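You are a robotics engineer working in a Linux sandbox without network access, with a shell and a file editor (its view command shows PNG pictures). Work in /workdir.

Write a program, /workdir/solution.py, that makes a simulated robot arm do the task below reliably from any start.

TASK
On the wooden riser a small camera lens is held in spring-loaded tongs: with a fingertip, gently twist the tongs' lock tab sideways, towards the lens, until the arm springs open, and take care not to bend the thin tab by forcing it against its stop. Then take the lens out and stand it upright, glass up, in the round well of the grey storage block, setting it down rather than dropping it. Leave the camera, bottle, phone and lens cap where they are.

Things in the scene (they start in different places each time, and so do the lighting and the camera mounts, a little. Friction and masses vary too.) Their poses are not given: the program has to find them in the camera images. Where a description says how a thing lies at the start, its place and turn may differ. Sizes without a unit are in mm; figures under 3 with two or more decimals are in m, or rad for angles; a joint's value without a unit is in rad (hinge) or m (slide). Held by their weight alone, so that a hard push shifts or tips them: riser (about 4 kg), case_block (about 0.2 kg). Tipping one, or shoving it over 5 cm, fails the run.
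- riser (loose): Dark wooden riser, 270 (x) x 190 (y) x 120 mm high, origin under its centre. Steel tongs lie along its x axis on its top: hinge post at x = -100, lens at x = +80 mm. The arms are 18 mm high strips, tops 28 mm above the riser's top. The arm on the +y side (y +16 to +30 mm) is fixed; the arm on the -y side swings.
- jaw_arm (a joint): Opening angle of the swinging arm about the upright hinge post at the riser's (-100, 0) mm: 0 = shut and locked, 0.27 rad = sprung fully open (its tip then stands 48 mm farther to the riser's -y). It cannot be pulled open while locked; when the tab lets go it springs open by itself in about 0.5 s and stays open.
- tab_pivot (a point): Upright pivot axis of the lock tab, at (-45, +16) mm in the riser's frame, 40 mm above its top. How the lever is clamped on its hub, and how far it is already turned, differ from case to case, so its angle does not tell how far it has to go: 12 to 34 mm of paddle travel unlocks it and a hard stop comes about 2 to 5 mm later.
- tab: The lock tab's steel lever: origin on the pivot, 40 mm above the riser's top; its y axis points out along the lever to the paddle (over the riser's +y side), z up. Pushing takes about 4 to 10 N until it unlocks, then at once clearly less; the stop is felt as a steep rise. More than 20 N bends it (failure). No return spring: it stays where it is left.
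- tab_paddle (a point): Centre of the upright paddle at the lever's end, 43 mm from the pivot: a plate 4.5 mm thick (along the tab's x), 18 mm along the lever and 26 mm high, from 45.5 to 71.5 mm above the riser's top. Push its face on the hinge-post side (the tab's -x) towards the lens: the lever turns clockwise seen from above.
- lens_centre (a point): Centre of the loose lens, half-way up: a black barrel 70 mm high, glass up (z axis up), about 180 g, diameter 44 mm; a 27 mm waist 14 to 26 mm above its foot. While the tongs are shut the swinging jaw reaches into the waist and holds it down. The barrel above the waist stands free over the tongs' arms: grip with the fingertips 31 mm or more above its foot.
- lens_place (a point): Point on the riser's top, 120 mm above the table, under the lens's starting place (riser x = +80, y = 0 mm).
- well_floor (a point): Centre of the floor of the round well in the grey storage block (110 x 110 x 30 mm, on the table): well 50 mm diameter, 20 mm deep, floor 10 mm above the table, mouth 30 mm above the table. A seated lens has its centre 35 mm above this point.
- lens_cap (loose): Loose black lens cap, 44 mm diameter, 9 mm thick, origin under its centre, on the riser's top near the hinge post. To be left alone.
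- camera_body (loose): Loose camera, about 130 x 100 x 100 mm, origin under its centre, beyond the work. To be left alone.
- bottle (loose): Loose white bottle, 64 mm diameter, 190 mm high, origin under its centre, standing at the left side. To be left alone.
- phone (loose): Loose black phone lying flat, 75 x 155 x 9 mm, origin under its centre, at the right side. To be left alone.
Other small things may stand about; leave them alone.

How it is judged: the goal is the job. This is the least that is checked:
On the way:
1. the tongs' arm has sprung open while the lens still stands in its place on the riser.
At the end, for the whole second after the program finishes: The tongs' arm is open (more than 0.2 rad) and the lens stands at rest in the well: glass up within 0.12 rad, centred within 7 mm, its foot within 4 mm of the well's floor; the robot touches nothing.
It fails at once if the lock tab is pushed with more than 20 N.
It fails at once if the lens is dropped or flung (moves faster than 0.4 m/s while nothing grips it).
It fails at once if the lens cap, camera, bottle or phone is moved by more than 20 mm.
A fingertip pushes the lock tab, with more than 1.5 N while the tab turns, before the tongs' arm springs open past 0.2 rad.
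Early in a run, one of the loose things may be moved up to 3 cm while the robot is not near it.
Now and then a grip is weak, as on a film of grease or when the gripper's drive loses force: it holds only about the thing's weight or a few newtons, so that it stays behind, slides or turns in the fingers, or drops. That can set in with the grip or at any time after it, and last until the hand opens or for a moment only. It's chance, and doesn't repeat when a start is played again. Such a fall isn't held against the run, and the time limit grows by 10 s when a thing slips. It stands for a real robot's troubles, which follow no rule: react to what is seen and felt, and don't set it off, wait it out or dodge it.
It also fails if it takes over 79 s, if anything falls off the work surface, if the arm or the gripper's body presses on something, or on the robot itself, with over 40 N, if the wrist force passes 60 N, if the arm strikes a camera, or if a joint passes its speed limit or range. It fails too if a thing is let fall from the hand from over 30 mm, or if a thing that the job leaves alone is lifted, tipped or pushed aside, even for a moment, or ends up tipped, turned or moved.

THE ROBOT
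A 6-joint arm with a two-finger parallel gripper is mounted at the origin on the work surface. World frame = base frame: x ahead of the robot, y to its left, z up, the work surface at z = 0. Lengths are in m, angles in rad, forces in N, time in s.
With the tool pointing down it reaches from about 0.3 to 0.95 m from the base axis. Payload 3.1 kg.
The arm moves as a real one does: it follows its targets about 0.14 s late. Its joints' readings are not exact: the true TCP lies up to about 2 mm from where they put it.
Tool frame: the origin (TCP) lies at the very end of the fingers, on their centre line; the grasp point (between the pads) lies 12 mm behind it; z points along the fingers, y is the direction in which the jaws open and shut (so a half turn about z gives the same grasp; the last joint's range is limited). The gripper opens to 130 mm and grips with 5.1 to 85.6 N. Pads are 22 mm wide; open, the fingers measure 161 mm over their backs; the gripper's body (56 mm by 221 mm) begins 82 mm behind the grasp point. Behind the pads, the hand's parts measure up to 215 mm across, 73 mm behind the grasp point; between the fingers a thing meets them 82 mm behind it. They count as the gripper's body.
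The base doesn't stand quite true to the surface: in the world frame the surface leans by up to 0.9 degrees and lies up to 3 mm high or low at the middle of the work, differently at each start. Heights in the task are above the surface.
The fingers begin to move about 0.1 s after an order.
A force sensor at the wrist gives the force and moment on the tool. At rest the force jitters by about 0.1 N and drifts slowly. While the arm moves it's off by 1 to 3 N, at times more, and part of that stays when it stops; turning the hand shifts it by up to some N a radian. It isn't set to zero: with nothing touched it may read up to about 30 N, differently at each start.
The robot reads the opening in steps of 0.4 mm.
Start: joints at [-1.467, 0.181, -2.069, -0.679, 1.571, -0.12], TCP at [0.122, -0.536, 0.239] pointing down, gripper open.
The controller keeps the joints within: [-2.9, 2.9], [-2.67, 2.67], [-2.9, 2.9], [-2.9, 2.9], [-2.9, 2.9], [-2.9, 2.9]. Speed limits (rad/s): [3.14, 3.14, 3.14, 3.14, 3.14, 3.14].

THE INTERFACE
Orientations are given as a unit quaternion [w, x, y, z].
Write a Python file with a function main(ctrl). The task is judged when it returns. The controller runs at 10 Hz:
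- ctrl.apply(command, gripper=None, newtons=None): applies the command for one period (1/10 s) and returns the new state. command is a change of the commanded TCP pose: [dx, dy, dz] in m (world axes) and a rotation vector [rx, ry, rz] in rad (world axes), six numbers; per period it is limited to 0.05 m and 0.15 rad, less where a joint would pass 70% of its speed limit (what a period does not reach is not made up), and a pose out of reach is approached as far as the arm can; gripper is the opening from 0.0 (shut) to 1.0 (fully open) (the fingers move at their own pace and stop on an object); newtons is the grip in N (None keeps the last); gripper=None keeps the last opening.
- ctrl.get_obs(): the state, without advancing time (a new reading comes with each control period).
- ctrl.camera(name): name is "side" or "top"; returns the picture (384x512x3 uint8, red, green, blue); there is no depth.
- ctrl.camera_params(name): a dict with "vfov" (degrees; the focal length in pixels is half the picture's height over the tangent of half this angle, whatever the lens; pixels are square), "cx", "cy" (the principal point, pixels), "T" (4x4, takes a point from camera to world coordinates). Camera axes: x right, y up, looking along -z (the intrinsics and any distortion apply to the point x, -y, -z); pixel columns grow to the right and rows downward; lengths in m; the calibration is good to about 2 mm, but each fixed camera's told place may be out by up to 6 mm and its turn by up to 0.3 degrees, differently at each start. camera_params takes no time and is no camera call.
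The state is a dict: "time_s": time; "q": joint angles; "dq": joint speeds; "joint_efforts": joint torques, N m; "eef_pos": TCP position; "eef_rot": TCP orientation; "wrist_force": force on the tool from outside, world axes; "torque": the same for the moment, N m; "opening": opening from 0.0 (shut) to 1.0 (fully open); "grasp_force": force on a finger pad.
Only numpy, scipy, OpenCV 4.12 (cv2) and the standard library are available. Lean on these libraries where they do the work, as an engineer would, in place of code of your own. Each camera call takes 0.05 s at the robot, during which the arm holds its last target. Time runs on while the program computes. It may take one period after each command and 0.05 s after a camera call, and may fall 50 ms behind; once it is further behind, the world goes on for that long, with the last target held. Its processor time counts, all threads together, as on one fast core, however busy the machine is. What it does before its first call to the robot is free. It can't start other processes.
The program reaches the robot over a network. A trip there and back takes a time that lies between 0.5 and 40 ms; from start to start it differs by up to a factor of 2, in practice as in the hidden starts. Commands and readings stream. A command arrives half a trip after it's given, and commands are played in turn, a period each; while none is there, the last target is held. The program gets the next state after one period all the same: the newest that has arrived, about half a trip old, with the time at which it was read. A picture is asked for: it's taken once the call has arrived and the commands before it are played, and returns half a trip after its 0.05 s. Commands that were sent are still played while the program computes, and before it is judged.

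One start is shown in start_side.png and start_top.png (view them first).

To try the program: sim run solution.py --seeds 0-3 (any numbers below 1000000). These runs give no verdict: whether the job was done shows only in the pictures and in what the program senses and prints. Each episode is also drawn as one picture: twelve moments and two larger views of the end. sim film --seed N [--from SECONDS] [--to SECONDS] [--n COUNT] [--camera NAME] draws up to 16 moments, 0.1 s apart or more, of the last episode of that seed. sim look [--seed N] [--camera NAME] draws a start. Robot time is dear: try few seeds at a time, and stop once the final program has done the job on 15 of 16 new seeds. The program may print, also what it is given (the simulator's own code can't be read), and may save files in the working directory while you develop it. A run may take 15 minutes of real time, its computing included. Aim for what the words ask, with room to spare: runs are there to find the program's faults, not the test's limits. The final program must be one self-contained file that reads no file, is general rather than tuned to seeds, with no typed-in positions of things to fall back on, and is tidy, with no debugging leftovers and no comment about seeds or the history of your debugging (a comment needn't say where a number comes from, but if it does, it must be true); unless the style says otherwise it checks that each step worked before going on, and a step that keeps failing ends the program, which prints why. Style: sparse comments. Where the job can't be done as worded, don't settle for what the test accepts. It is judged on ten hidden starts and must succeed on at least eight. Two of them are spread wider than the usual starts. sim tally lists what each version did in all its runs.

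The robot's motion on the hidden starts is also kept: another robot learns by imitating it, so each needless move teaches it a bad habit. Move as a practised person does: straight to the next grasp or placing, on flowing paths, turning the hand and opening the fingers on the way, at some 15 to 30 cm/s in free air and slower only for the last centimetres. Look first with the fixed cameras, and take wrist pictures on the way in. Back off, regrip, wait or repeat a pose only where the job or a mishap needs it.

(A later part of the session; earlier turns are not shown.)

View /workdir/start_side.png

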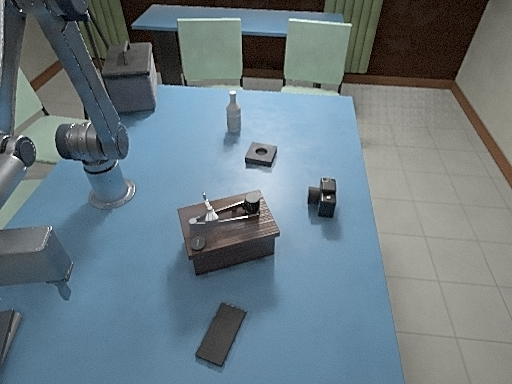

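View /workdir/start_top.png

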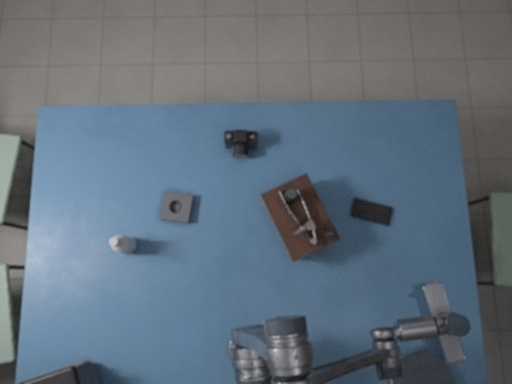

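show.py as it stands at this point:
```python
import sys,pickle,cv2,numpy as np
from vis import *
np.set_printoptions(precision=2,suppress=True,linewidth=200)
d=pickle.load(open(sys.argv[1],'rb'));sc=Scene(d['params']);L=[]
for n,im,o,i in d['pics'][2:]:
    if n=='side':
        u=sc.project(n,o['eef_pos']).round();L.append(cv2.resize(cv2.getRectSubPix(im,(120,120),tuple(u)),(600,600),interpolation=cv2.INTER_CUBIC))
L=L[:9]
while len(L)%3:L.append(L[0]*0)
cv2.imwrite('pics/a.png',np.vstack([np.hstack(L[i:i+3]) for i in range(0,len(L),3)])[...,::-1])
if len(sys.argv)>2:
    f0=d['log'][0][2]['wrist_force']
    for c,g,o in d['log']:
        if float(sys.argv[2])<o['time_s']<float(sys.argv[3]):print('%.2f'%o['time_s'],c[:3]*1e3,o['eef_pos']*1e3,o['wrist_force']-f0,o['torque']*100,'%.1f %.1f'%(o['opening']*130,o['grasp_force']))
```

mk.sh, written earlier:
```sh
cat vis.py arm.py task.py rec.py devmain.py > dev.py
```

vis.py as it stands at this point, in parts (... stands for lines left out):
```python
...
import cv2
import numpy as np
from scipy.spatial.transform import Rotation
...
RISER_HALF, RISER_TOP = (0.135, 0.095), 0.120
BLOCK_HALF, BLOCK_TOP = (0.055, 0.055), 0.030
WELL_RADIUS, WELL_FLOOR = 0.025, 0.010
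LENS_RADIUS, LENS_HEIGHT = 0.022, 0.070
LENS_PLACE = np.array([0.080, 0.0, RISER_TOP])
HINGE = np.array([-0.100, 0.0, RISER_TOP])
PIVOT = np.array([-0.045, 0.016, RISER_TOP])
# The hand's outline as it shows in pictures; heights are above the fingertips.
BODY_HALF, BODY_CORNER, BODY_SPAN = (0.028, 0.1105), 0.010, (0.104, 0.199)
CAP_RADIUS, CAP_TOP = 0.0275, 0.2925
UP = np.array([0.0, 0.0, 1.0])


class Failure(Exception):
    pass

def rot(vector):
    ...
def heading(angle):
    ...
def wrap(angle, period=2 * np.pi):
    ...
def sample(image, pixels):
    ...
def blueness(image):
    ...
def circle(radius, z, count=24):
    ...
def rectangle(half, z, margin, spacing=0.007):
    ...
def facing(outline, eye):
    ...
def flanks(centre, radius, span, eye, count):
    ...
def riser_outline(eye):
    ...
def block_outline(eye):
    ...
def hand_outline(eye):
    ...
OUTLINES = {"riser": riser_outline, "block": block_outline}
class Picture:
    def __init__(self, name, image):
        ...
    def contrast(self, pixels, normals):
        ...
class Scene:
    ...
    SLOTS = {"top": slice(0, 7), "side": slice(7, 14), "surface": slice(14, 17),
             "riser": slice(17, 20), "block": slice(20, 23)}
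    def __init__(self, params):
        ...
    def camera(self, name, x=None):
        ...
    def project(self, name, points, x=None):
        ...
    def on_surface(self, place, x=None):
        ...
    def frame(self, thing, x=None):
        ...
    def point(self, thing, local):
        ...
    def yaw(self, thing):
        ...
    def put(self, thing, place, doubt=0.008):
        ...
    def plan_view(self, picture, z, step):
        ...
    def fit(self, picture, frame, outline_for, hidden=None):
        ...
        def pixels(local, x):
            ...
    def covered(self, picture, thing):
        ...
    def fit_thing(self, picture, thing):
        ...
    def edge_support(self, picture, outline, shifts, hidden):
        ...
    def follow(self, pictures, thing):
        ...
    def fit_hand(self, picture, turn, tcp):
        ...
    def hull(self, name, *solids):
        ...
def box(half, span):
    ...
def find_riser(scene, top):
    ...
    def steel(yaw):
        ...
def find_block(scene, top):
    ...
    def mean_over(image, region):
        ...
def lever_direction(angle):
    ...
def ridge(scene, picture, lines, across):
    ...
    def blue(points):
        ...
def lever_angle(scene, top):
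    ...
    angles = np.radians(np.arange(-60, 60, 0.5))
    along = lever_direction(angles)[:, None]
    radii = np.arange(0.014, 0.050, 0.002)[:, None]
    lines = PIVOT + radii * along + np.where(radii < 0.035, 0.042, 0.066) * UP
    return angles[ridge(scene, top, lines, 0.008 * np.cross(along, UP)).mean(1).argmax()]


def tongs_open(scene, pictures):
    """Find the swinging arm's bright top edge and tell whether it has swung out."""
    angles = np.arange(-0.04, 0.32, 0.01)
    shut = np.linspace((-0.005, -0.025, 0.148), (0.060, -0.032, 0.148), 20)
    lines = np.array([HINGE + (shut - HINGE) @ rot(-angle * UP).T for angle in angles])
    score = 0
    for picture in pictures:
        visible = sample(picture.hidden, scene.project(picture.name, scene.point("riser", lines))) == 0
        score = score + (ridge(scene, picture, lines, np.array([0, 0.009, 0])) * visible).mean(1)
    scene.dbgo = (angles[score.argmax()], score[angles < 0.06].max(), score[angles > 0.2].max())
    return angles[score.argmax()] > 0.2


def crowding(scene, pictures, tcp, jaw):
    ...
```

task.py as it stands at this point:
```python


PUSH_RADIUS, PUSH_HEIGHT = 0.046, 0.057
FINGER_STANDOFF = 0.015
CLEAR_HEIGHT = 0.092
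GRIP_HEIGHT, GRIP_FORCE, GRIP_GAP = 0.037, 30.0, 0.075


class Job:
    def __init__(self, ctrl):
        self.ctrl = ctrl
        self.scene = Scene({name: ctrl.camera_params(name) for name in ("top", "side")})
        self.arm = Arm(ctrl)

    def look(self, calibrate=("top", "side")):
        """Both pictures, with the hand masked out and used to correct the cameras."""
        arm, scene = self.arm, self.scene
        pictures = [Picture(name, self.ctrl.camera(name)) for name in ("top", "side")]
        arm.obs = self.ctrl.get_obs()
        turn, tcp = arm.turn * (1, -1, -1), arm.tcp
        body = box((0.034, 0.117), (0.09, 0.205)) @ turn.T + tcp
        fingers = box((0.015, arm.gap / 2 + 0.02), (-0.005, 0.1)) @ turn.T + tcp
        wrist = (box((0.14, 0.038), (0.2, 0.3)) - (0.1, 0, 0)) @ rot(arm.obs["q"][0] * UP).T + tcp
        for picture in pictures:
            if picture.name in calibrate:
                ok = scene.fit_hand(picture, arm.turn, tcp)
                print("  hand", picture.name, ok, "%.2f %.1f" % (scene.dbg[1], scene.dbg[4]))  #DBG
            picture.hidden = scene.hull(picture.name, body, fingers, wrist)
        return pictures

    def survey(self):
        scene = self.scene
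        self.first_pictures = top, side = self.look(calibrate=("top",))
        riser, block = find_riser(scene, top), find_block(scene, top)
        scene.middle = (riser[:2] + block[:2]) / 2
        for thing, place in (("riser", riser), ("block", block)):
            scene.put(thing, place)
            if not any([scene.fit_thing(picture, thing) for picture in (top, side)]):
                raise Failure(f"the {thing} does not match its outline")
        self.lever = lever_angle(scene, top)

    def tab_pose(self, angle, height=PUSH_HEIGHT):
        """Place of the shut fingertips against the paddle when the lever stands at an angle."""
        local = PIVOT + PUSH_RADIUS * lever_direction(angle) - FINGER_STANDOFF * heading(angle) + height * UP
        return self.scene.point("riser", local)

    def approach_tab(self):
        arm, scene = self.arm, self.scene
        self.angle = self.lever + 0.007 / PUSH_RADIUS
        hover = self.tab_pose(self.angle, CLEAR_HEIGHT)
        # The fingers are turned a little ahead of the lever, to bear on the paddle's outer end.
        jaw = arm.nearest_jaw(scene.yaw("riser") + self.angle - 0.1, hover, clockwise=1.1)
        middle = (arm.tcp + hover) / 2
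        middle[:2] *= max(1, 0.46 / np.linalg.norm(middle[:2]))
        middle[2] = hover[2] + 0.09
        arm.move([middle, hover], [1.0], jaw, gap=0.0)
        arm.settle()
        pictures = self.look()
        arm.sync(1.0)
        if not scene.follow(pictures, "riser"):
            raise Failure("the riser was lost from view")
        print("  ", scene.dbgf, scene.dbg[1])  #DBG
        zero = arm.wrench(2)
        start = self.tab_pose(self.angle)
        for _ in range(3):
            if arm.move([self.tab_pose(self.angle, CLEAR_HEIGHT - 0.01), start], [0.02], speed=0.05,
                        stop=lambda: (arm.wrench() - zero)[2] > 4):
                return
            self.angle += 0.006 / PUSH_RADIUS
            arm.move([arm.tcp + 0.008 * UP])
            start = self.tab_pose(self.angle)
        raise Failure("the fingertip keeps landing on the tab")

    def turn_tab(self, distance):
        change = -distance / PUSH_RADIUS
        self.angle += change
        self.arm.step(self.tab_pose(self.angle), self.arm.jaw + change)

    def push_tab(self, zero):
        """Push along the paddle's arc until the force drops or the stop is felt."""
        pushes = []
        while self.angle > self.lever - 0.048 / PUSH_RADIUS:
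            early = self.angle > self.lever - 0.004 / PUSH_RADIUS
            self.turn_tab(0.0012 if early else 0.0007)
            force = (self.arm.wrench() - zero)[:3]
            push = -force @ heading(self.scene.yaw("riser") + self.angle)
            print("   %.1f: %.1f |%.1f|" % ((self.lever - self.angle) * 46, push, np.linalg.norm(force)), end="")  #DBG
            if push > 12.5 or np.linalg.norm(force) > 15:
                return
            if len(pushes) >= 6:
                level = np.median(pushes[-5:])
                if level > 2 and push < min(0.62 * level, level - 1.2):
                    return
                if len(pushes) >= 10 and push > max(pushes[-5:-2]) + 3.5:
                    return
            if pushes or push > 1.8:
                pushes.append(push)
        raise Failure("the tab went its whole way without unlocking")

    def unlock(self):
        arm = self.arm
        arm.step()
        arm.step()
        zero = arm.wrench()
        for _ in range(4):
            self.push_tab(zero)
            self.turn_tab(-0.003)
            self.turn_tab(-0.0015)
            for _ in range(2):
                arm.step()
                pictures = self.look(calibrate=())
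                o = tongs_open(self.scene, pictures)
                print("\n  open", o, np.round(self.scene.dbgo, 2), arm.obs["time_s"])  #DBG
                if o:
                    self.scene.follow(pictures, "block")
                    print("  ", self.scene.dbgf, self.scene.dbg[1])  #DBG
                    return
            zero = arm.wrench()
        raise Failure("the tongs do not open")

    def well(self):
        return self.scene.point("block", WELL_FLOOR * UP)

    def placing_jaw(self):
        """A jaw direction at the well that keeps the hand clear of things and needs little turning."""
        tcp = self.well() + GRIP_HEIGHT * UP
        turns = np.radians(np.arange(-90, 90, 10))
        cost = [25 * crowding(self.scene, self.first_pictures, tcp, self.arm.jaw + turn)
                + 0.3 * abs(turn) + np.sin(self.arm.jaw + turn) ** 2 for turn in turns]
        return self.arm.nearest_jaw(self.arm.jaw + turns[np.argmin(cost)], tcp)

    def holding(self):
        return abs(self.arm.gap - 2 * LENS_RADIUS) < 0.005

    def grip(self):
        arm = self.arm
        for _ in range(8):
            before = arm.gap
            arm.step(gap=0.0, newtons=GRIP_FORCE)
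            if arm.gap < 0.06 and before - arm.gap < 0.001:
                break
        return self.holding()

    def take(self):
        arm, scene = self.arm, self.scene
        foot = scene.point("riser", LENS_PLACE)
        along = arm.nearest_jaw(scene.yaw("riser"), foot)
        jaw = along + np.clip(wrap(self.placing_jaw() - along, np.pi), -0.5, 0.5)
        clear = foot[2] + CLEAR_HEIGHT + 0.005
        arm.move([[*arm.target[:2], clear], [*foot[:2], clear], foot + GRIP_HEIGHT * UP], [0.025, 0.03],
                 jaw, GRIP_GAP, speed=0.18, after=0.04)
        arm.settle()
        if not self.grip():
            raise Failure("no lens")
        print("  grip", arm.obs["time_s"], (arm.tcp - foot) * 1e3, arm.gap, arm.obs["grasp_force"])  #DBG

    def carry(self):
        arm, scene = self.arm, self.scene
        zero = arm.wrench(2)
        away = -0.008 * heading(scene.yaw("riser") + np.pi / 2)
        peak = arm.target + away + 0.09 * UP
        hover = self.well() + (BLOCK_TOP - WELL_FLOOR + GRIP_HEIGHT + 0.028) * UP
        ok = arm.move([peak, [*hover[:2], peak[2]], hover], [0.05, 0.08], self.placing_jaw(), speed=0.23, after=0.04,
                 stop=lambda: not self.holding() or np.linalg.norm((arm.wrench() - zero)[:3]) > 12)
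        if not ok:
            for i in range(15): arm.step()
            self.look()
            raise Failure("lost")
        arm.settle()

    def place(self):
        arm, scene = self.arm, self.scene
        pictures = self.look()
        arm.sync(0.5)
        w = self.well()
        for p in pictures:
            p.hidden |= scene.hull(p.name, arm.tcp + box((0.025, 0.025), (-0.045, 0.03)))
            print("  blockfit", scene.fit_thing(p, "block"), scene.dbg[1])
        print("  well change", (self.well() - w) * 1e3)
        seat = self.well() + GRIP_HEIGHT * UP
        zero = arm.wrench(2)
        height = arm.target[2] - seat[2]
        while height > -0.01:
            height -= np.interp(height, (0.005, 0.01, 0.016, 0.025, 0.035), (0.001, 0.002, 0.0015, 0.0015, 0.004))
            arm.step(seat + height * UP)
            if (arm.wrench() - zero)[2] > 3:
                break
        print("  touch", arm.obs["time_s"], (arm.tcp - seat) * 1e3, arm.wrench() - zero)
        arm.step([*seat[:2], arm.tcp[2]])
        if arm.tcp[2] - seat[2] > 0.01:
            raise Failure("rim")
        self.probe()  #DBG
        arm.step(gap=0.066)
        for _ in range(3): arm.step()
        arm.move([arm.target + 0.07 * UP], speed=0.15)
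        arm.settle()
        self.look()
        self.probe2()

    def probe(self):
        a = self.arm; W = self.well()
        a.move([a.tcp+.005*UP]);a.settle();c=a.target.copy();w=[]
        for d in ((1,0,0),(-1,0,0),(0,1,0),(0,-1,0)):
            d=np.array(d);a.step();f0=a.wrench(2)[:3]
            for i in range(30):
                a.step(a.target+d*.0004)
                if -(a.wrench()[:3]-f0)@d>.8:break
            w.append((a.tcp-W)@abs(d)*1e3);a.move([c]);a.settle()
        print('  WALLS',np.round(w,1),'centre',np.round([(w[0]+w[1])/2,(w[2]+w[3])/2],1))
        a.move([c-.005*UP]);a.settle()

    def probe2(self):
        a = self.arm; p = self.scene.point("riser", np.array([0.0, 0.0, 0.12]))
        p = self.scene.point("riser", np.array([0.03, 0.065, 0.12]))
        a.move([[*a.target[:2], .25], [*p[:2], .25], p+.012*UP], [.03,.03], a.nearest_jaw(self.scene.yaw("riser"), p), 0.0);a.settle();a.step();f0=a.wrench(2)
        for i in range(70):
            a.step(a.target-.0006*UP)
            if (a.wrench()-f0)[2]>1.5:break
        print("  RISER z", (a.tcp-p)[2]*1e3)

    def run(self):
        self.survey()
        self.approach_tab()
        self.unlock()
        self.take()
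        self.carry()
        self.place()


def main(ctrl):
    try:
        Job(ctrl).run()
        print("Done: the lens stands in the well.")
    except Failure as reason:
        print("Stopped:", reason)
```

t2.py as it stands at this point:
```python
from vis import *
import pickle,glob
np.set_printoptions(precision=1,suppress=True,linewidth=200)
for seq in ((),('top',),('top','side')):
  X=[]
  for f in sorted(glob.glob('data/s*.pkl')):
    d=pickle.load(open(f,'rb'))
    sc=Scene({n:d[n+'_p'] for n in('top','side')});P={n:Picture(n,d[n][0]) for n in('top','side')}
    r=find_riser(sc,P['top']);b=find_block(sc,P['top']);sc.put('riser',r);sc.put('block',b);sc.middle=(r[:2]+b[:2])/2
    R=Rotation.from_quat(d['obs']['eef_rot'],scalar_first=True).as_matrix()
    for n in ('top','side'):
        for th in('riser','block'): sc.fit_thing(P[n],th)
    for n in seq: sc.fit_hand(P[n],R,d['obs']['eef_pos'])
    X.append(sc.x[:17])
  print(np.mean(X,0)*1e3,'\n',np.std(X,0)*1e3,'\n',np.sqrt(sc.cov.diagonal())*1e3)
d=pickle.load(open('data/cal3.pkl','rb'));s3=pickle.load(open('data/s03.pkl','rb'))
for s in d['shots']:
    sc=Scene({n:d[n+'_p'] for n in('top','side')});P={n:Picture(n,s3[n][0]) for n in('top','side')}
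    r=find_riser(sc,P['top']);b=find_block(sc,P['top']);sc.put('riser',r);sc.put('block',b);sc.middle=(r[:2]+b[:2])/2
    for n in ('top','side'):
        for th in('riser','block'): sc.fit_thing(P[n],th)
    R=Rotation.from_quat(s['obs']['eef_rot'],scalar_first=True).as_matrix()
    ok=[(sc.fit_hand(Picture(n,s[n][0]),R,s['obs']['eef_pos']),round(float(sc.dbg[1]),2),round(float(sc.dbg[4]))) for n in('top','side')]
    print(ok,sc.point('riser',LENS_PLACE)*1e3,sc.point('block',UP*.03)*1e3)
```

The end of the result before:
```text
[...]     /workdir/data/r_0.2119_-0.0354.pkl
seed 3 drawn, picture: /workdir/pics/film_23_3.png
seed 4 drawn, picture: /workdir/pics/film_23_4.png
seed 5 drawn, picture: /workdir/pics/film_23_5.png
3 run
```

```bash
cd /workdir; sim film --seed 5 --from 5 --to 14 --n 16; python3 show.py data/r_0.2119_-0.0354.pkl 4.2 10.5; cp pics/a.png pics/b.png;  python3 show.py data/r_0.1999_-0.0322.pkl
```

View /workdir/pics/b.png

View /workdir/pics/film_23_5.png

```text
picture: /workdir/pics/part_0_5.png
4.28 [-0.    0.02 -2.1 ] [ 503.3  -194.67  176.43] [ 1.36  0.43 -0.21] [-140.93  -19.21  -91.18] 0.4 0.0
4.38 [-0.    0.   -0.27] [ 503.25 -194.54  173.28] [ 1.86 -0.06 -0.06] [-140.25  -20.87  -91.95] 0.4 0.0
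4.47 [0. 0. 0.] [ 503.29 -194.52  171.92] [1.68 0.65 0.23] [-139.33  -22.07  -91.48] 0.4 0.0
4.58 [0. 0. 0.] [ 503.37 -194.53  171.61] [1.79 0.27 0.43] [-139.35  -21.81  -92.12] 0.4 0.0
4.67 [1.24 0.23 0.  ] [ 503.41 -194.52  171.54] [1.91 0.11 0.44] [-140.86  -22.97  -91.93] 0.4 0.0
4.78 [1.25 0.2  0.  ] [ 503.5  -194.11  171.04] [1.39 0.07 0.24] [-140.92  -21.37  -92.54] 0.4 0.0
4.88 [1.25 0.17 0.  ] [ 503.83 -193.52  170.32] [ 0.95  0.32 -0.53] [-139.23  -16.91  -91.68] 0.4 0.0
4.97 [1.25 0.14 0.  ] [ 505.69 -193.69  170.89] [ 1.21  0.54 -0.4 ] [-139.43  -18.95  -92.15] 0.4 0.0
5.08 [ 1.26  0.1  -0.  ] [ 507.24 -193.78  171.2 ] [0.59 1.36 0.5 ] [-124.95    8.33  -90.55] 0.4 0.8
5.17 [ 1.26  0.07 -0.  ] [ 508.09 -193.62  171.  ] [-1.29  1.77  2.23] [-105.65   47.33  -89.95] 0.4 1.8
5.28 [ 1.26  0.04 -0.  ] [ 509.5  -193.55  171.08] [-1.1   1.47  1.35] [-108.42   42.17  -91.38] 0.4 1.7
5.38 [ 1.26  0.   -0.  ] [ 510.95 -193.54  171.15] [-0.73  1.51  0.46] [-112.8    34.31  -91.36] 0.4 1.5
5.47 [ 1.26 -0.03 -0.  ] [ 512.17 -193.5   171.09] [-1.51  1.69  0.48] [-102.38   58.34  -91.48] 0.4 2.1
5.58 [ 1.26 -0.06 -0.  ] [ 513.35 -193.49  171.05] [-2.02  2.1   1.17] [-92.91  74.54 -91.57] 0.4 2.6
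5.67 [ 0.73 -0.05 -0.  ] [ 514.67 -193.56  171.09] [-2.07  1.61  0.53] [-95.28  67.51 -91.28] 0.4 2.4
5.78 [ 0.73 -0.06 -0.  ] [ 515.77 -193.67  171.15] [-1.41  1.95  0.62] [-98.46  59.2  -90.83] 0.4 2.2
5.88 [ 0.73 -0.07 -0.  ] [ 516.65 -193.77  171.2 ] [-1.62  1.48  0.37] [-99.85  55.51 -90.27] 0.4 2.0
5.97 [ 0.73 -0.08 -0.  ] [ 517.45 -193.86  171.23] [-0.96  1.75 -0.1 ] [-100.47   49.93  -89.99] 0.4 1.9
6.08 [ 0.73 -0.1  -0.  ] [ 518.21 -193.96  171.26] [-0.62  1.4  -0.28] [-102.96   46.7   -90.58] 0.4 1.9
6.17 [ 0.73 -0.11 -0.  ] [ 518.96 -194.07  171.28] [-0.71  1.23 -0.69] [-104.45   45.91  -90.42] 0.4 1.8
6.28 [ 0.73 -0.12 -0.  ] [ 519.71 -194.19  171.31] [-0.69  1.57 -1.24] [-105.78   43.35  -90.45] 0.4 1.7
6.38 [ 0.72 -0.13 -0.  ] [ 520.44 -194.32  171.32] [-0.41  1.44 -1.02] [-106.59   38.77  -90.08] 0.4 1.6
6.47 [ 0.72 -0.14 -0.  ] [ 521.18 -194.46  171.34] [-0.16  1.42 -1.28] [-106.31   36.53  -89.2 ] 0.4 1.5
6.58 [ 0.72 -0.15 -0.  ] [ 521.91 -194.61  171.35] [ 0.14  1.07 -1.19] [-108.75   33.63  -88.69] 0.4 1.5
6.67 [ 0.72 -0.16 -0.  ] [ 522.66 -194.78  171.39] [ 0.83  0.59 -1.32] [-114.9    23.69  -90.04] 0.4 1.2
6.78 [-3.09  0.62  0.01] [ 523.74 -194.99  171.78] [ 2.48 -0.33 -0.52] [-133.47  -17.9   -92.01] 0.4 0.3
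6.88 [-1.56  0.23  0.  ] [ 523.91 -194.81  171.89] [ 3.02  0.07 -0.46] [-137.57  -24.47  -91.53] 0.4 0.0
6.97 [0. 0. 0.] [ 522.94 -193.72  171.69] [ 2.53  0.2  -0.46] [-135.37  -21.99  -90.72] 0.4 0.0
7.24 [0. 0. 0.] [ 520.38 -193.27  171.38] [ 2.41 -0.2  -0.25] [-139.02  -22.43  -93.29] 0.4 0.0
7.52 [ 0.73 -0.1  -0.  ] [ 519.5  -193.84  171.44] [ 2.43 -0.19 -0.35] [-138.42  -21.52  -93.04] 0.4 0.0
7.62 [ 0.73 -0.11 -0.  ] [ 519.48 -193.89  171.45] [ 2.32 -0.63 -0.42] [-138.09  -22.19  -92.25] 0.4 0.0
7.72 [ 0.73 -0.12 -0.  ] [ 519.46 -193.92  171.44] [ 2.4  -0.26 -0.42] [-138.25  -22.01  -92.72] 0.4 0.0
7.82 [ 0.72 -0.14 -0.  ] [ 519.92 -194.18  171.74] [ 2.3  -0.12 -0.55] [-135.81  -21.16  -91.03] 0.4 0.0
7.92 [ 0.72 -0.15 -0.  ] [ 521.17 -194.85  172.13] [ 2.86 -0.26 -0.21] [-136.74  -22.01  -92.06] 0.4 0.0
8.02 [ 0.72 -0.16 -0.  ] [ 522.09 -195.23  172.01] [ 2.96  0.25 -0.18] [-135.04  -24.16  -90.36] 0.4 0.0
8.12 [ 0.72 -0.17 -0.  ] [ 522.88 -195.23  171.72] [ 2.7  -0.33 -0.18] [-133.65  -23.57  -89.18] 0.4 0.0
8.22 [ 0.71 -0.18 -0.  ] [ 523.69 -195.2   171.56] [ 2.44 -0.26 -0.27] [-134.74  -20.98  -89.83] 0.4 0.1
8.32 [ 0.71 -0.19 -0.  ] [ 524.49 -195.21  171.47] [ 3.01 -0.15 -0.06] [-134.88  -26.03  -88.9 ] 0.4 0.0
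8.42 [ 0.71 -0.2  -0.  ] [ 525.25 -195.28  171.43] [ 3.07 -0.08 -0.28] [-134.96  -27.55  -89.31] 0.4 0.0
8.52 [ 0.71 -0.21 -0.  ] [ 525.99 -195.4   171.4 ] [ 2.9  -0.07 -0.16] [-135.51  -27.5   -89.34] 0.4 0.0
8.62 [ 0.7  -0.22 -0.  ] [ 526.71 -195.57  171.38] [ 2.96  0.18 -0.15] [-134.93  -26.27  -88.66] 0.4 0.0
8.72 [ 0.7  -0.23 -0.  ] [ 527.41 -195.78  171.38] [ 3.43 -0.49  0.08] [-135.52  -27.56  -88.31] 0.4 0.0
8.82 [ 0.69 -0.24 -0.  ] [ 528.11 -196.    171.37] [ 2.73 -0.35  0.27] [-135.39  -25.27  -88.67] 0.4 0.0
8.92 [ 0.69 -0.25 -0.  ] [ 528.58 -196.06  171.18] [1.24 0.74 0.92] [-111.42    8.27  -86.96] 0.4 1.0
9.02 [ 0.69 -0.26 -0.  ] [ 529.28 -196.32  171.21] [0.95 0.61 0.83] [-114.4     9.74  -85.68] 0.4 1.0
9.12 [ 0.68 -0.28 -0.  ] [ 529.74 -196.38  171.02] [-1.2   2.62  2.72] [-77.77  60.16 -82.99] 0.4 2.5
9.22 [ 0.68 -0.29 -0.  ] [ 530.12 -196.34  170.81] [-3.46  4.06  4.04] [-43.98 104.17 -81.72] 0.4 3.9
9.32 [ 0.67 -0.3  -0.  ] [ 530.96 -196.58  170.94] [-2.07  3.68  3.7 ] [-51.08  77.22 -82.55] 0.4 3.3
9.42 [ 0.67 -0.31 -0.  ] [ 531.63 -196.74  170.9 ] [-2.17  4.39  3.83] [-38.34  81.44 -80.02] 0.4 3.6
9.52 [ 0.66 -0.32 -0.  ] [ 532.35 -196.97  170.91] [-2.11  4.06  3.57] [-35.49  78.19 -80.6 ] 0.4 3.6
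9.62 [ 0.66 -0.33 -0.  ] [ 533.05 -197.21  170.91] [-1.88  4.36  4.05] [-29.26  73.89 -78.75] 0.4 3.6
9.72 [ 0.65 -0.34 -0.  ] [ 533.74 -197.47  170.92] [-1.34  4.95  3.57] [-24.67  72.38 -76.96] 0.4 3.7
9.82 [ 0.65 -0.35 -0.  ] [ 534.43 -197.75  170.91] [-1.72  4.97  3.5 ] [-20.22  69.71 -76.3 ] 0.4 3.7
9.92 [ 0.64 -0.36 -0.  ] [ 535.1  -198.04  170.91] [-1.45  5.14  3.52] [-18.69  67.28 -75.7 ] 0.4 3.7
10.02 [ 0.64 -0.37 -0.  ] [ 535.77 -198.35  170.91] [-1.19  4.91  3.56] [-17.23  65.15 -76.18] 0.4 3.7
10.12 [ 0.63 -0.38 -0.  ] [ 536.44 -198.66  170.91] [-0.9   5.11  3.38] [-14.63  63.72 -74.37] 0.4 3.7
10.22 [ 0.63 -0.39 -0.  ] [ 537.1  -198.97  170.9 ] [-0.9   4.97  3.47] [-14.18  62.4  -74.09] 0.4 3.7
10.32 [ 0.62 -0.39 -0.01] [ 537.76 -199.29  170.9 ] [-1.04  5.    3.32] [-13.99  61.5  -73.59] 0.4 3.7
10.42 [ 0.62 -0.4  -0.01] [ 538.41 -199.61  170.89] [-0.88  5.25  3.37] [-11.82  62.11 -72.02] 0.4 3.7
```

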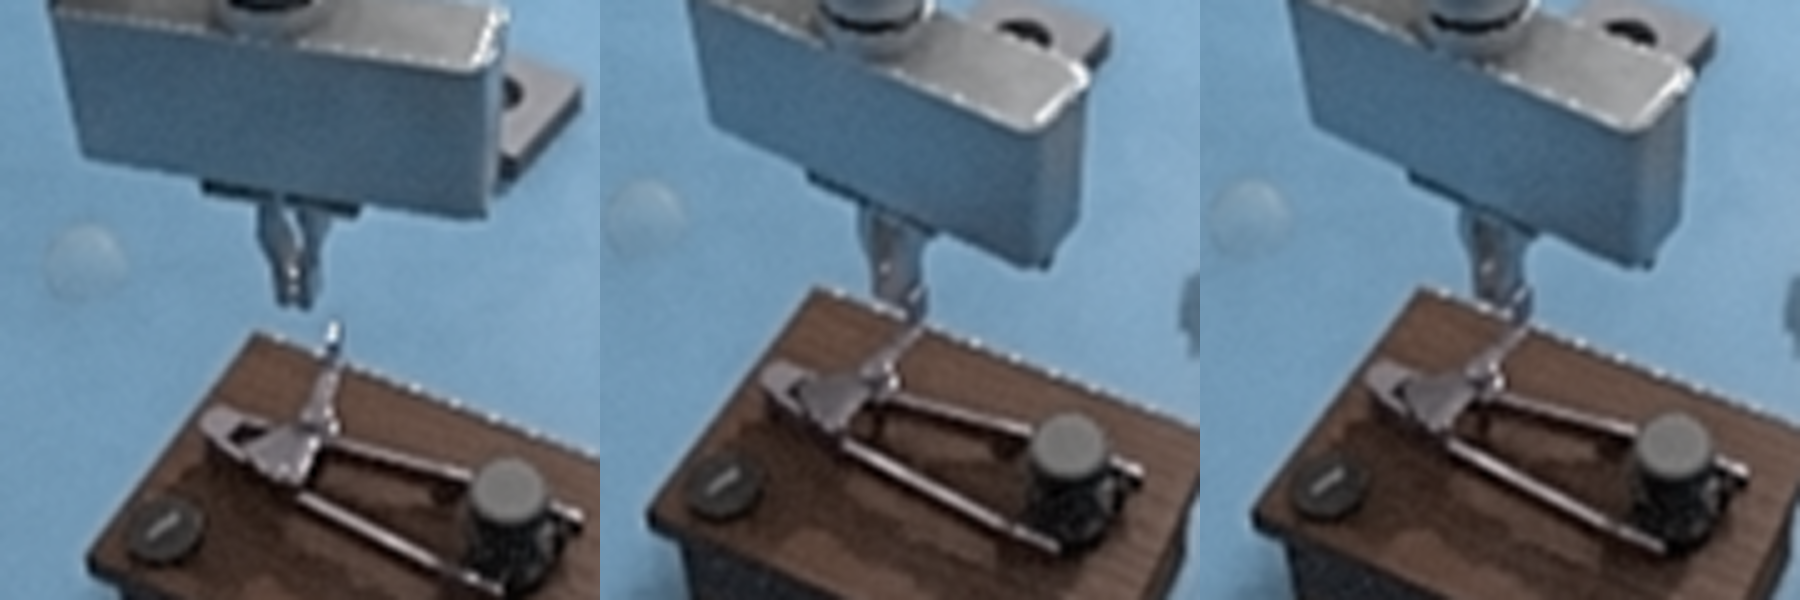

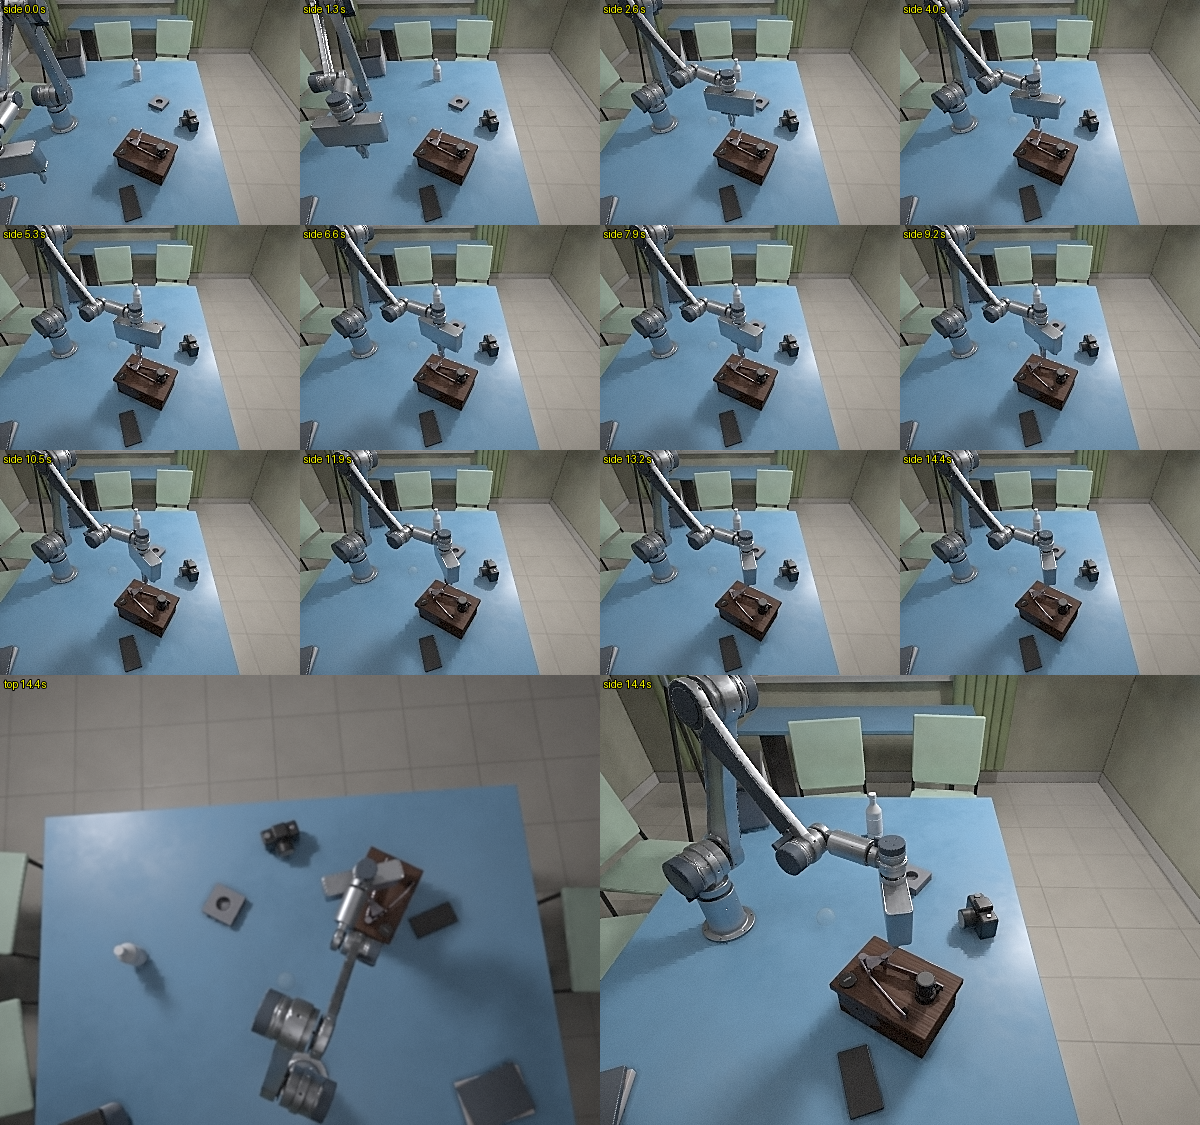

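```bash
cd /workdir; python3 - <<'E'
s=open('vis.py').read()
s=s.replace('def tongs_open(','def tongs_angle(').replace('''"""Find the swinging arm's bright top edge and tell whether it has swung out."""''','''"""Opening angle of the swinging arm, found by its bright top edge."""''').replace('return angles[score.argmax()] > 0.2','return angles[score.argmax()]')
s=s.replace("(0.104, 0.199)","(0.105, 0.200)").replace("0.0275, 0.2925","0.0275, 0.2935")
open('vis.py','w').write(s)
s=open('task.py').read()
i=s.index('    def push_tab');j=s.index('    def well(self)')
s=s[:i]+'''    def push_tab(self, zero):
        """Push along the paddle's arc, watching the tongs, until their arm moves or the stop is felt."""
        arm, pushes, stride = self.arm, [], 0.0015
        while self.angle > self.lever - 0.046 / PUSH_RADIUS:
            self.turn_tab(stride)
            force = (arm.wrench() - zero)[:3]
            push = -force @ heading(self.scene.yaw("riser") + self.angle)
            level = np.median(pushes[-8:]) if len(pushes) >= 5 else None
            print("   %.1f: %.1f/%.1f" % ((self.lever - self.angle) * 46, push, arm.obs["grasp_force"]), end="")  #DBG
            if np.linalg.norm(force) > 15 or push > 12.5 or (level is not None and push > level + 4.5):
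                return
            if pushes or push > 1.5 or self.angle < self.lever - 0.003 / PUSH_RADIUS:
                pushes.append(push)
                if tongs_angle(self.scene, [Picture("side", self.ctrl.camera("side"))]) > 0.05:
                    return
                stride = 0.0006 if level is not None and push < 0.65 * level else 0.0011
        raise Failure("the tab went its whole way without unlocking")

    def unlock(self):
        arm, scene = self.arm, self.scene
        arm.step()
        for _ in range(3):
            arm.step()
            self.push_tab(arm.wrench())
            self.turn_tab(-0.0025)
            self.turn_tab(-0.0015)
            for _ in range(3):
                arm.step()
                pictures = self.look(calibrate=())
                o = tongs_angle(scene, pictures)
                print("\\n  open", np.round(scene.dbgo, 2), arm.obs["time_s"])  #DBG
                if o > 0.2:
                    for thing in ("riser", "block"):
                        x = scene.x.copy()  #DBG
                        scene.follow(pictures, thing)
                        print("  ", thing, np.round(np.r_[scene.dbgf[1][:2] * 1e3, scene.dbgf[2:], scene.dbg[1]], 2), (scene.x - x)[17:] * 1e3)  #DBG
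                    return
        raise Failure("the tongs do not open")

'''+s[j:]
s=s.replace("f0=a.wrench(2)[:3]\n            for i in range(30):\n                a.step(a.target+d*.0004)\n                if -(a.wrench()[:3]-f0)@d>.8:break","f0=a.wrench(2)\n            for i in range(30):\n                a.step(a.target+d*.0003)\n                if np.cross(UP,d)@(a.wrench()-f0)[3:]>.09:break")
open('task.py','w').write(s)
E
cat > t4.py <<'E'
from vis import *
import pickle,glob
for f in sorted(glob.glob('data/s*.pkl')):
    d=pickle.load(open(f,'rb'))
    sc=Scene({n:d[n+'_p'] for n in('top','side')});P={n:Picture(n,d[n][0]) for n in('top','side')}
    r=find_riser(sc,P['top']);b=find_block(sc,P['top']);sc.put('riser',r);sc.put('block',b);sc.middle=(r[:2]+b[:2])/2
    for n in P:
        for th in('riser','block'): sc.fit_thing(P[n],th)
    o=[]
    for n in P: tongs_angle(sc,[P[n]]);o+=sc.dbgo
    print(f,np.round(o,2).tolist())
E
python3 t4.py; sh mk.sh; sim run dev.py --seeds 5-8
```

```text
data/s00.pkl [0.01, 28.47, 2.39, -0.01, 131.78, 8.46]
data/s01.pkl [0.01, 22.2, 0.43, 0.0, 64.55, 1.46]
data/s02.pkl [0.0, 30.95, 0.54, 0.0, 88.38, 22.38]
data/s03.pkl [0.01, 43.4, -1.61, 0.0, 144.9, 17.15]
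data/s04.pkl [-0.01, 33.15, -0.66, -0.01, 56.06, 14.89]
data/s05.pkl [-0.01, 55.35, -1.4, 0.0, 103.72, 6.35]
data/s06.pkl [0.0, 20.53, 0.64, -0.01, 40.51, 3.06]
data/s07.pkl [0.0, 23.52, 0.61, 0.0, 138.38, 1.88]
data/s08.pkl [0.0, 61.27, 0.53, -0.01, 46.7, 5.96]
data/s09.pkl [-0.01, 63.89, -0.94, -0.02, 90.79, 1.26]
data/s10.pkl [0.0, 18.26, 1.56, -0.01, 106.56, 4.38]
data/s11.pkl [-0.01, 48.32, 0.3, -0.02, 88.83, 11.79]
data/s12.pkl [0.0, 62.21, -0.15, -0.02, 79.15, 4.0]
data/s13.pkl [-0.01, 44.16, 1.81, 0.0, 91.84, 10.12]
data/s14.pkl [-0.01, 36.66, 1.42, -0.01, 65.68, 7.74]
data/s15.pkl [0.0, 50.76, 1.41, -0.01, 67.74, -1.08]
data/s16.pkl [0.0, 36.63, -0.91, 0.0, 51.73, 9.51]
data/s17.pkl [0.0, 10.91, 1.22, -0.01, 72.81, 17.57]
seed 5: ran (31.94 s, 0.11 s of it while the program computed)
  peaks (forces smoothed over 0.04 s; joint_speed as a share of its limit): {'wrist_N': 14.12, 'joint_speed': 0.27}
  printed:
      hand top True 0.66 0.8
      hand top True 0.48 1.0
      hand side True 0.80 0.7
       ('riser', array([0., 0., 0.]), np.float64(0.5749352683483715), np.float64(0.5749352683483715), np.float64(193.0)) 0.8632478632478633
       -5.5: -0.1/0.0   -4.0: 0.4/0.0   -2.5: 0.8/0.0   -1.0: 0.6/0.0   0.5: 1.7/0.9   1.6: 2.8/1.7   2.7: 2.6/1.5   3.8: 3.5/2.0   4.9: 4.3/2.4   6.0: 3.9/2.3   7.1: 3.5/2.1   8.2: 3.3/1.9   9.3: 2.9/1.8   10.4: 2.4/1.7   11.5: 2.3/1.5   12.6: 1.9/1.4   13.2: -0.8/0.2   13.8: -1.1/0.0
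      open [  0.26   0.45 126.24] 8.0167
       riser [  0.     0.     0.57   0.57 185.     0.85] [0.08 0.18 0.21 0.07 0.46 0.22]
       block [-24.    12.     0.4    0.21 120.     0.77] [  0.15  -0.02  -0.15 -25.79  11.48 -15.84]
      grip 10.5667 [ 0.24 -0.23 37.15] 0.04219665592882344 29.994827806949615
      hand top True 0.56 0.6
      hand side True 0.71 0.8
      blockfit False 0.7132352941176471
      blockfit True 0.9104477611940298
      well change [-0.4   0.57  0.77]
      touch 17.3417 [ 0.75 -0.1   1.61] [-1.46 -0.35  6.31 -0.11  0.36 -0.  ]
      WALLS [ 1.7  0.4  1.  -3.8] centre [ 1.  -1.4]
      hand top True 0.59 0.1
      hand side True 0.73 0.1
      RISER z 2.3326960606521174
    Done: the lens stands in the well.
    /workdir/data/r_0.2119_-0.0354.pkl
seed 6: ran (40.1 s, 0.11 s of it while the program computed)
  peaks (forces smoothed over 0.04 s; joint_speed as a share of its limit): {'wrist_N': 12.75, 'joint_speed': 0.23}
  printed:
      hand top True 0.64 0.2
      hand top True 0.63 0.1
      hand side True 0.76 3.1
       ('riser', array([0., 0., 0.]), np.float64(0.5470254948708864), np.float64(0.5470254948708864), np.float64(206.0)) 0.9487179487179487
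       -5.5: -0.2/0.0   -4.0: 0.0/0.0   -2.5: 0.4/0.0   -1.0: 0.5/0.0   0.5: 0.7/0.0   2.0: 0.6/0.0   3.5: 0.4/0.0   4.6: 5.0/2.1   5.7: 5.2/1.9   6.8: 4.7/1.7   7.9: 4.4/1.6   9.0: 4.1/1.5   10.1: 4.1/1.4   11.2: 4.5/1.4   12.3: 5.4/1.8   13.4: 6.6/2.3   14.5: 6.2/2.1   15.6: 6.0/1.9   16.7: 6.0/1.8   17.8: 5.6/1.7   18.9: 5.2/1.6   20.0: 5.3/1.5   21.1: 5.4/1.5   22.2: 5.4/1.4   23.3: 6.0/1.6   24.4: 7.1/2.1   25.5: 8.2/2.4   26.6: 7.7/2.3   27.7: 7.6/2.2   28.8: 7.7/2.1   29.9: 7.2/2.0   31.0: 7.0/1.9   32.1: 7.1/1.9   33.2: 6.6/1.8   34.3: 5.9/1.2   35.4: 3.9/0.0
      open [ 0.26  1.79 45.45] 12.5917
       riser [  0.     0.     0.55   0.55 187.     0.91] [ 0.01  0.29 -0.35 -0.03 -0.04 -0.  ]
       block [ 24.    -3.     0.4    0.2  184.     0.96] [ 0.09  0.04  0.17 23.9  -2.53 -0.29]
      grip 15.1417 [ 0.12  0.6  37.28] 0.04219665592882344 29.98622864484787
      hand top True 0.56 0.8
      hand side True 0.83 2.0
      blockfit False 0.8308823529411765
      blockfit True 0.9310344827586207
      well change [-0.17 -0.05 -0.02]
      touch 22.0 [ 0.12  0.54 -1.66] [-1.11  0.9   3.32  0.16  0.35 -0.  ]
      WALLS [ 3.7 -1.5  5.7 -1. ] centre [1.1 2.3]
      hand top True 0.59 0.2
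      hand side True 0.79 0.7
      RISER z 2.815391716142521
    Done: the lens stands in the well.
    /workdir/data/r_0.2571_-0.0436.pkl
seed 7: ran (35.41 s, 0.07 s of it while the program computed)
  peaks (forces smoothed over 0.04 s; joint_speed as a share of its limit): {'wrist_N': 14.59, 'joint_speed': 0.34}
  printed:
      hand top True 0.70 0.1
      hand top True 0.70 0.3
      hand side True 0.78 1.1
       ('riser', array([0., 0., 0.]), np.float64(0.5653887864185556), np.float64(0.5653887864185556), np.float64(203.0)) 0.8974358974358975
       -5.5: 0.1/0.0   -4.0: 0.2/0.0   -2.5: 0.3/0.0   -1.0: 0.1/0.0   0.5: 0.3/0.0   2.0: 4.9/2.3   3.1: 4.8/2.2   4.2: 4.3/1.9   5.3: 3.2/1.7   6.4: 3.2/1.5   7.5: 2.9/1.4   8.6: 3.5/1.5   9.7: 4.4/2.0   10.8: 4.6/2.2   11.9: 4.2/2.1   13.0: 3.6/1.9   14.1: 3.5/1.8   15.2: 3.1/1.6   16.3: 3.1/1.5   17.4: 2.7/1.4   18.5: 2.3/1.3   19.6: 1.7/1.0   20.2: -0.5/0.0   20.8: 0.5/0.7   21.4: -0.9/0.0
      open [ 0.26  3.45 88.25] 9.0833
       riser [  0.     0.     0.57   0.57 177.     0.9 ] [ 0.15  0.12  0.1  -0.05  0.42 -0.01]
       block [-15.    -9.     0.44   0.23 108.     0.85] [ -0.09   0.01   0.14 -14.07  -8.49  -0.63]
      grip 11.5833 [ 0.33 -0.05 37.13] 0.04219665592882344 29.997698664665222
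      hand top True 0.60 0.4
      hand side True 0.73 0.1
      blockfit False 0.7279411764705882
      blockfit True 0.8955223880597015
      well change [-0.07  0.34  0.49]
      touch 18.6333 [0.53 0.2  1.22] [-1.88 -1.33  7.57 -0.24  0.42 -0.01]
      WALLS [ 3.3 -2.4  3.7 -2. ] centre [0.5 0.9]
      hand top True 0.57 0.1
      hand side True 0.78 0.3
      RISER z 2.9128575389636007
    Done: the lens stands in the well.
    /workdir/data/r_0.1861_-0.0553.pkl
seed 8: ran (34.93 s)
  peaks (forces smoothed over 0.04 s; joint_speed as a share of its limit): {'wrist_N': 15.95, 'joint_speed': 0.38}
  printed:
      hand top True 0.67 0.1
      hand top True 0.60 0.7
      hand side True 0.84 0.9
       ('riser', array([0., 0., 0.]), np.float64(0.5411151817866734), np.float64(0.5411151817866734), np.float64(204.0)) 0.8632478632478633
       -5.5: 0.1/0.0   -4.0: 0.5/0.0   -2.5: 1.0/0.0   -1.0: 0.5/0.0   0.5: 5.4/2.5   1.6: 5.8/2.4   2.7: 5.4/2.1   3.8: 5.1/1.9   4.9: 4.6/1.7   6.0: 4.8/1.6   7.1: 5.4/1.7   8.2: 6.3/2.3   9.3: 6.5/2.5   10.4: 6.7/2.3   11.5: 6.8/2.2   12.6: 6.1/2.0   13.7: 5.8/1.9   14.8: 5.9/1.7   15.9: 5.6/1.6   17.0: 5.4/1.5   18.1: 3.1/0.2   18.7: 2.6/0.0
      open [  0.26   0.33 119.78] 9.9
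       riser [  0.     0.     0.55   0.55 188.     0.91] [ 0.07  0.19 -1.09  0.05 -0.09  0.03]
       block [ 15.     3.     0.4    0.21 184.     0.97] [-0.03  0.15 -0.05 15.82  3.53  7.07]
      grip 12.5 [ 0.08  0.49 37.12] 0.04219665592882344 29.996018707752228
      hand top True 0.78 0.2
      hand side True 0.65 0.7
      blockfit False 0.6470588235294118
      blockfit True 0.9464285714285714
      well change [-0.12 -0.28 -0.12]
      touch 18.95 [ 0.07  0.   -2.31] [-1.28  0.32  3.4   0.08  0.14 -0.  ]
      WALLS [ 2.  -4.   2.5 -2.4] centre [-1.  0.]
      hand top True 0.72 0.1
      hand side True 0.66 0.4
      RISER z 2.2712964235746953
    Done: the lens stands in the well.
    /workdir/data/r_0.2425_-0.0142.pkl
seed 5 drawn, picture: /workdir/pics/film_27_5.png
seed 6 drawn, picture: /workdir/pics/film_27_6.png
seed 7 drawn, picture: /workdir/pics/film_27_7.png
seed 8 drawn, picture: /workdir/pics/film_27_8.png
4 run
```

```bash
cd /workdir; sed -i 's/(0.105, 0.200)/(0.107, 0.202)/; s/0.0275, 0.2935/0.0275, 0.2955/' vis.py
python3 - <<'E'
s=open('task.py').read()
i=s.index('    def push_tab');j=s.index('    def unlock(self)')
s=s[:i]+'''    def push_tab(self):
        """Push along the paddle's arc, watching the tongs, until their arm moves or the stop is felt."""
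        arm, zero = self.arm, self.arm.wrench()
        loads, stride, eased = [], 0.0015, False
        while self.angle > self.lever - 0.046 / PUSH_RADIUS:
            self.turn_tab(stride)
            # The pad's reading is about half the push and, unlike the wrist's, does not drift as the hand turns.
            load = arm.obs["grasp_force"]
            print(" %.0f:%.1f" % ((self.lever - self.angle) * 46, load), end="")  #DBG
            if load > 6.5 or np.linalg.norm((arm.wrench() - zero)[:3]) > 16:
                return
            if load > 0.3:
                loads.append(load)
                stride = 0.0011
            if len(loads) >= 5:
                level = np.median(loads)
                eased = eased or load < 0.4 * level
                if load > level * (1.3 if eased else 2.3):
                    return
                stride = 0.0006 if load < 0.62 * level else 0.0011
            if loads or self.angle < self.lever - 0.004 / PUSH_RADIUS:
                if tongs_angle(self.scene, [Picture("side", self.ctrl.camera("side"))]) > 0.05:
                    return
        raise Failure("the tab went its whole way without unlocking")

'''+s[j:]
s=s.replace("self.push_tab(arm.wrench())","self.push_tab()")
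open('task.py','w').write(s)
E
cat > dropmain.py <<'E'
def carry(self):
    arm, scene = self.arm, self.scene
    self.look()
    peak = arm.target -0.008 * heading(scene.yaw("riser") + np.pi / 2)+ 0.09 * UP
    hover = self.well() + (BLOCK_TOP - WELL_FLOOR + GRIP_HEIGHT + 0.028) * UP
    k=[0];K=[8,11,14,17,20][int(abs(scene.params['top']['T'][0][3])*1e4)%5]
    def stop():
        k[0]+=1;return k[0]>=K
    arm.move([peak, [*hover[:2], peak[2]], hover], [0.05, 0.08], self.placing_jaw(), speed=0.23, after=0.04,stop=stop)
    arm.step(gap=.05)
    for i in range(12):arm.step()
    self.look(())
    arm.move([[.33,arm.target[1]*.6,.33]]);arm.settle();self.look(())
    for i in range(15):arm.step()
    self.look(())
    self.ctrl.notes.update(x=scene.x,cov=scene.cov,middle=scene.middle,K=K)
    raise Failure("dropped %d"%K)
Job.carry=carry
E
sh mk.sh; cat dev.py dropmain.py > drop.py; sim run drop.py --seeds 9-14 | grep -v hand
```

```text
seed 9: ran (18.29 s, 0.12 s of it while the program computed)
  peaks (forces smoothed over 0.04 s; joint_speed as a share of its limit): {'wrist_N': 5.74, 'joint_speed': 0.26}
  printed:
       ('riser', array([0., 0., 0.]), np.float64(0.5352041679516173), np.float64(0.5352041679516173), np.float64(208.0)) 0.7350427350427351
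     -6:0.0 -4:0.0 -3:0.0 -1:0.0 0:0.0 2:1.6 3:1.7 4:2.3 5:2.8 6:2.6 8:2.4 9:2.3 10:2.1 11:1.9 12:1.9 13:1.5 14:0.0
      open [  0.24   5.22 140.57] 7.0917
       riser [  0.     0.     0.54   0.54 187.     0.75] [ 0.06  0.14 -0.05  0.08  0.19  0.19]
       block [ 18.     9.     0.52   0.31 184.     0.99] [-0.03  0.18  0.18 18.18  7.93  1.64]
      grip 9.6417 [ 0.44  0.33 37.09] 0.04219665592882344 29.978577196598053
    Stopped: dropped 20
    /workdir/data/r_0.2294_-0.0162.pkl
seed 10: ran (21.43 s, 0.12 s of it while the program computed)
  peaks (forces smoothed over 0.04 s; joint_speed as a share of its limit): {'wrist_N': 6.87, 'joint_speed': 0.52}
  printed:
       ('riser', array([0., 0., 0.]), np.float64(0.5120095541310865), np.float64(0.5120095541310865), np.float64(195.0)) 0.9401709401709402
     -6:0.0 -4:0.0 -3:0.0 -1:0.0 0:0.0 2:0.0 3:0.0 5:0.0 6:1.7 8:1.6 9:2.0 10:2.6 11:2.5 12:2.4 13:2.4 14:2.2 15:2.1 16:2.0 18:2.0 19:1.8 20:2.3 21:2.8 22:2.8 23:2.7 24:2.6 25:2.5 26:2.3 27:2.1 28:2.0 30:1.7 31:0.0
      open [  0.27   0.99 108.66] 11.1833
       riser [  0.     0.     0.52   0.52 173.     0.95] [-0.1   0.27 -0.39 -0.01 -0.22  0.23]
       block [  6.   -21.     0.36   0.17 184.     0.87] [  0.04   0.11   0.02   6.73 -19.91  -0.67]
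      grip 13.9417 [ 0.38  0.36 37.12] 0.04219665592882344 29.980194568634033
    Stopped: dropped 11
    /workdir/data/r_0.2561_-0.0446.pkl
seed 11: ran (19.37 s, 0.12 s of it while the program computed)
  peaks (forces smoothed over 0.04 s; joint_speed as a share of its limit): {'wrist_N': 7.78, 'joint_speed': 0.4}
  printed:
       ('riser', array([0., 0., 0.]), np.float64(0.5205764770507812), np.float64(0.5205764770507812), np.float64(194.0)) 0.8803418803418803
     -6:0.0 -4:0.0 -2:0.0 -1:0.0 1:0.0 2:0.0 4:0.0 5:0.7 6:1.0 7:1.9 8:2.2 9:2.8 11:3.0 12:2.9 13:2.8 14:2.7 15:2.4 16:2.3 17:2.2 18:2.0 19:0.0 20:0.0
      open [  0.26   0.38 127.25] 9.4667
       riser [  0.     0.     0.52   0.52 183.     0.94] [ 0.13  0.16 -0.39  0.02 -0.08  0.04]
       block [ -9.    24.     0.37   0.18 184.     0.85] [-0.01  0.02 -0.06 -8.4  25.01  9.29]
      grip 12.0167 [-0.03  1.34 37.21] 0.04219665592882344 29.98530238866806
    Stopped: dropped 11
    /workdir/data/r_0.1982_-0.0244.pkl
seed 12: ran (20.04 s, 0.12 s of it while the program computed)
  peaks (forces smoothed over 0.04 s; joint_speed as a share of its limit): {'wrist_N': 5.66, 'joint_speed': 0.24}
  printed:
       ('riser', array([0., 0., 0.]), np.float64(0.5261161219966304), np.float64(0.5175669860839843), np.float64(202.0)) 0.7699115044247787
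     -6:0.0 -4:0.0 -3:0.0 -1:0.0 0:0.0 2:0.0 3:1.8 5:2.0 6:2.7 7:2.5 8:2.4 9:2.1 10:1.9 11:1.8 12:1.6 13:1.7 14:2.1 16:2.6 17:2.4 18:2.2 19:2.0 20:1.9 21:1.7 22:1.6 23:1.5 24:1.1 25:0.0
      open [  0.25   5.15 122.52] 8.95
       riser [  0.     3.     0.52   0.51 180.     0.74] [ 0.06  0.13 -0.34  0.07  0.16 -0.17]
       block [-12.     9.     0.5    0.32 184.     0.97] [  0.03   0.01  -0.11 -13.12   8.78   6.66]
      grip 11.5 [ 0.11 -0.08 37.03] 0.04219665592882344 29.98248964548111
    Stopped: dropped 20
    /workdir/data/r_0.2039_-0.0058.pkl
seed 13: ran (18.76 s, 0.12 s of it while the program computed)
  peaks (forces smoothed over 0.04 s; joint_speed as a share of its limit): {'wrist_N': 5.88, 'joint_speed': 0.21}
  printed:
       ('riser', array([0., 0., 0.]), np.float64(0.5320885441884273), np.float64(0.5320885441884273), np.float64(218.0)) 0.9384615384615385
     -6:0.0 -4:0.0 -3:0.0 -1:0.0 0:0.0 2:0.0 3:1.8 5:2.2 6:2.8 7:2.6 8:2.4 9:2.2 10:1.8 11:1.6 12:1.5 13:0.0 14:0.0
      open [  0.26   8.79 140.32] 7.4417
       riser [  0.     0.     0.54   0.54 211.     0.94] [ 0.07  0.15 -0.13  0.06  0.3  -0.05]
       block [ -6.   -27.     0.46   0.19 175.     0.98] [  0.04   0.22  -0.12  -6.12 -27.16  -2.98]
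      grip 9.9917 [ 0.36 -0.09 37.25] 0.04219665592882344 29.9763766808519
    Stopped: dropped 20
    /workdir/data/r_0.2510_-0.0349.pkl
seed 14: ran (19.98 s, 0.06 s of it while the program computed)
  peaks (forces smoothed over 0.04 s; joint_speed as a share of its limit): {'wrist_N': 6.92, 'joint_speed': 0.23}
  printed:
       ('riser', array([0., 0., 0.]), np.float64(0.5507289318998984), np.float64(0.5507289318998984), np.float64(222.0)) 0.9307692307692308
     -5:0.0 -4:0.0 -2:0.0 -1:0.0 1:0.0 2:1.5 3:2.3 4:2.3 5:2.1 6:2.0 7:2.2 9:2.8 10:3.0 11:2.8 12:2.7 13:2.5 14:2.4 15:2.3 16:2.1 17:1.9 18:1.9 20:2.6 21:3.0 22:2.7 23:2.6 24:2.4 25:2.3 26:2.1 27:2.0 28:2.0 29:0.6 30:0.0
      open [  0.25   2.85 124.08] 10.175
       riser [  0.     0.     0.56   0.56 219.     0.93] [ 0.17  0.03 -0.05  0.16  0.32 -0.34]
       block [ 21.    -3.     0.54   0.24 184.     0.97] [ 0.    0.21  0.17 21.09 -4.83  6.97]
      grip 12.675 [ 0.09 -0.14 37.02] 0.04219665592882344 29.99289035797119
    Stopped: dropped 8
    /workdir/data/r_0.2205_-0.0155.pkl
seed 9 drawn, picture: /workdir/pics/film_33_9.png
seed 10 drawn, picture: /workdir/pics/film_33_10.png
seed 11 drawn, picture: /workdir/pics/film_33_11.png
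seed 12 drawn, picture: /workdir/pics/film_33_12.png
seed 13 drawn, picture: /workdir/pics/film_33_13.png
seed 14 drawn, picture: /workdir/pics/film_33_14.png
6 run
```

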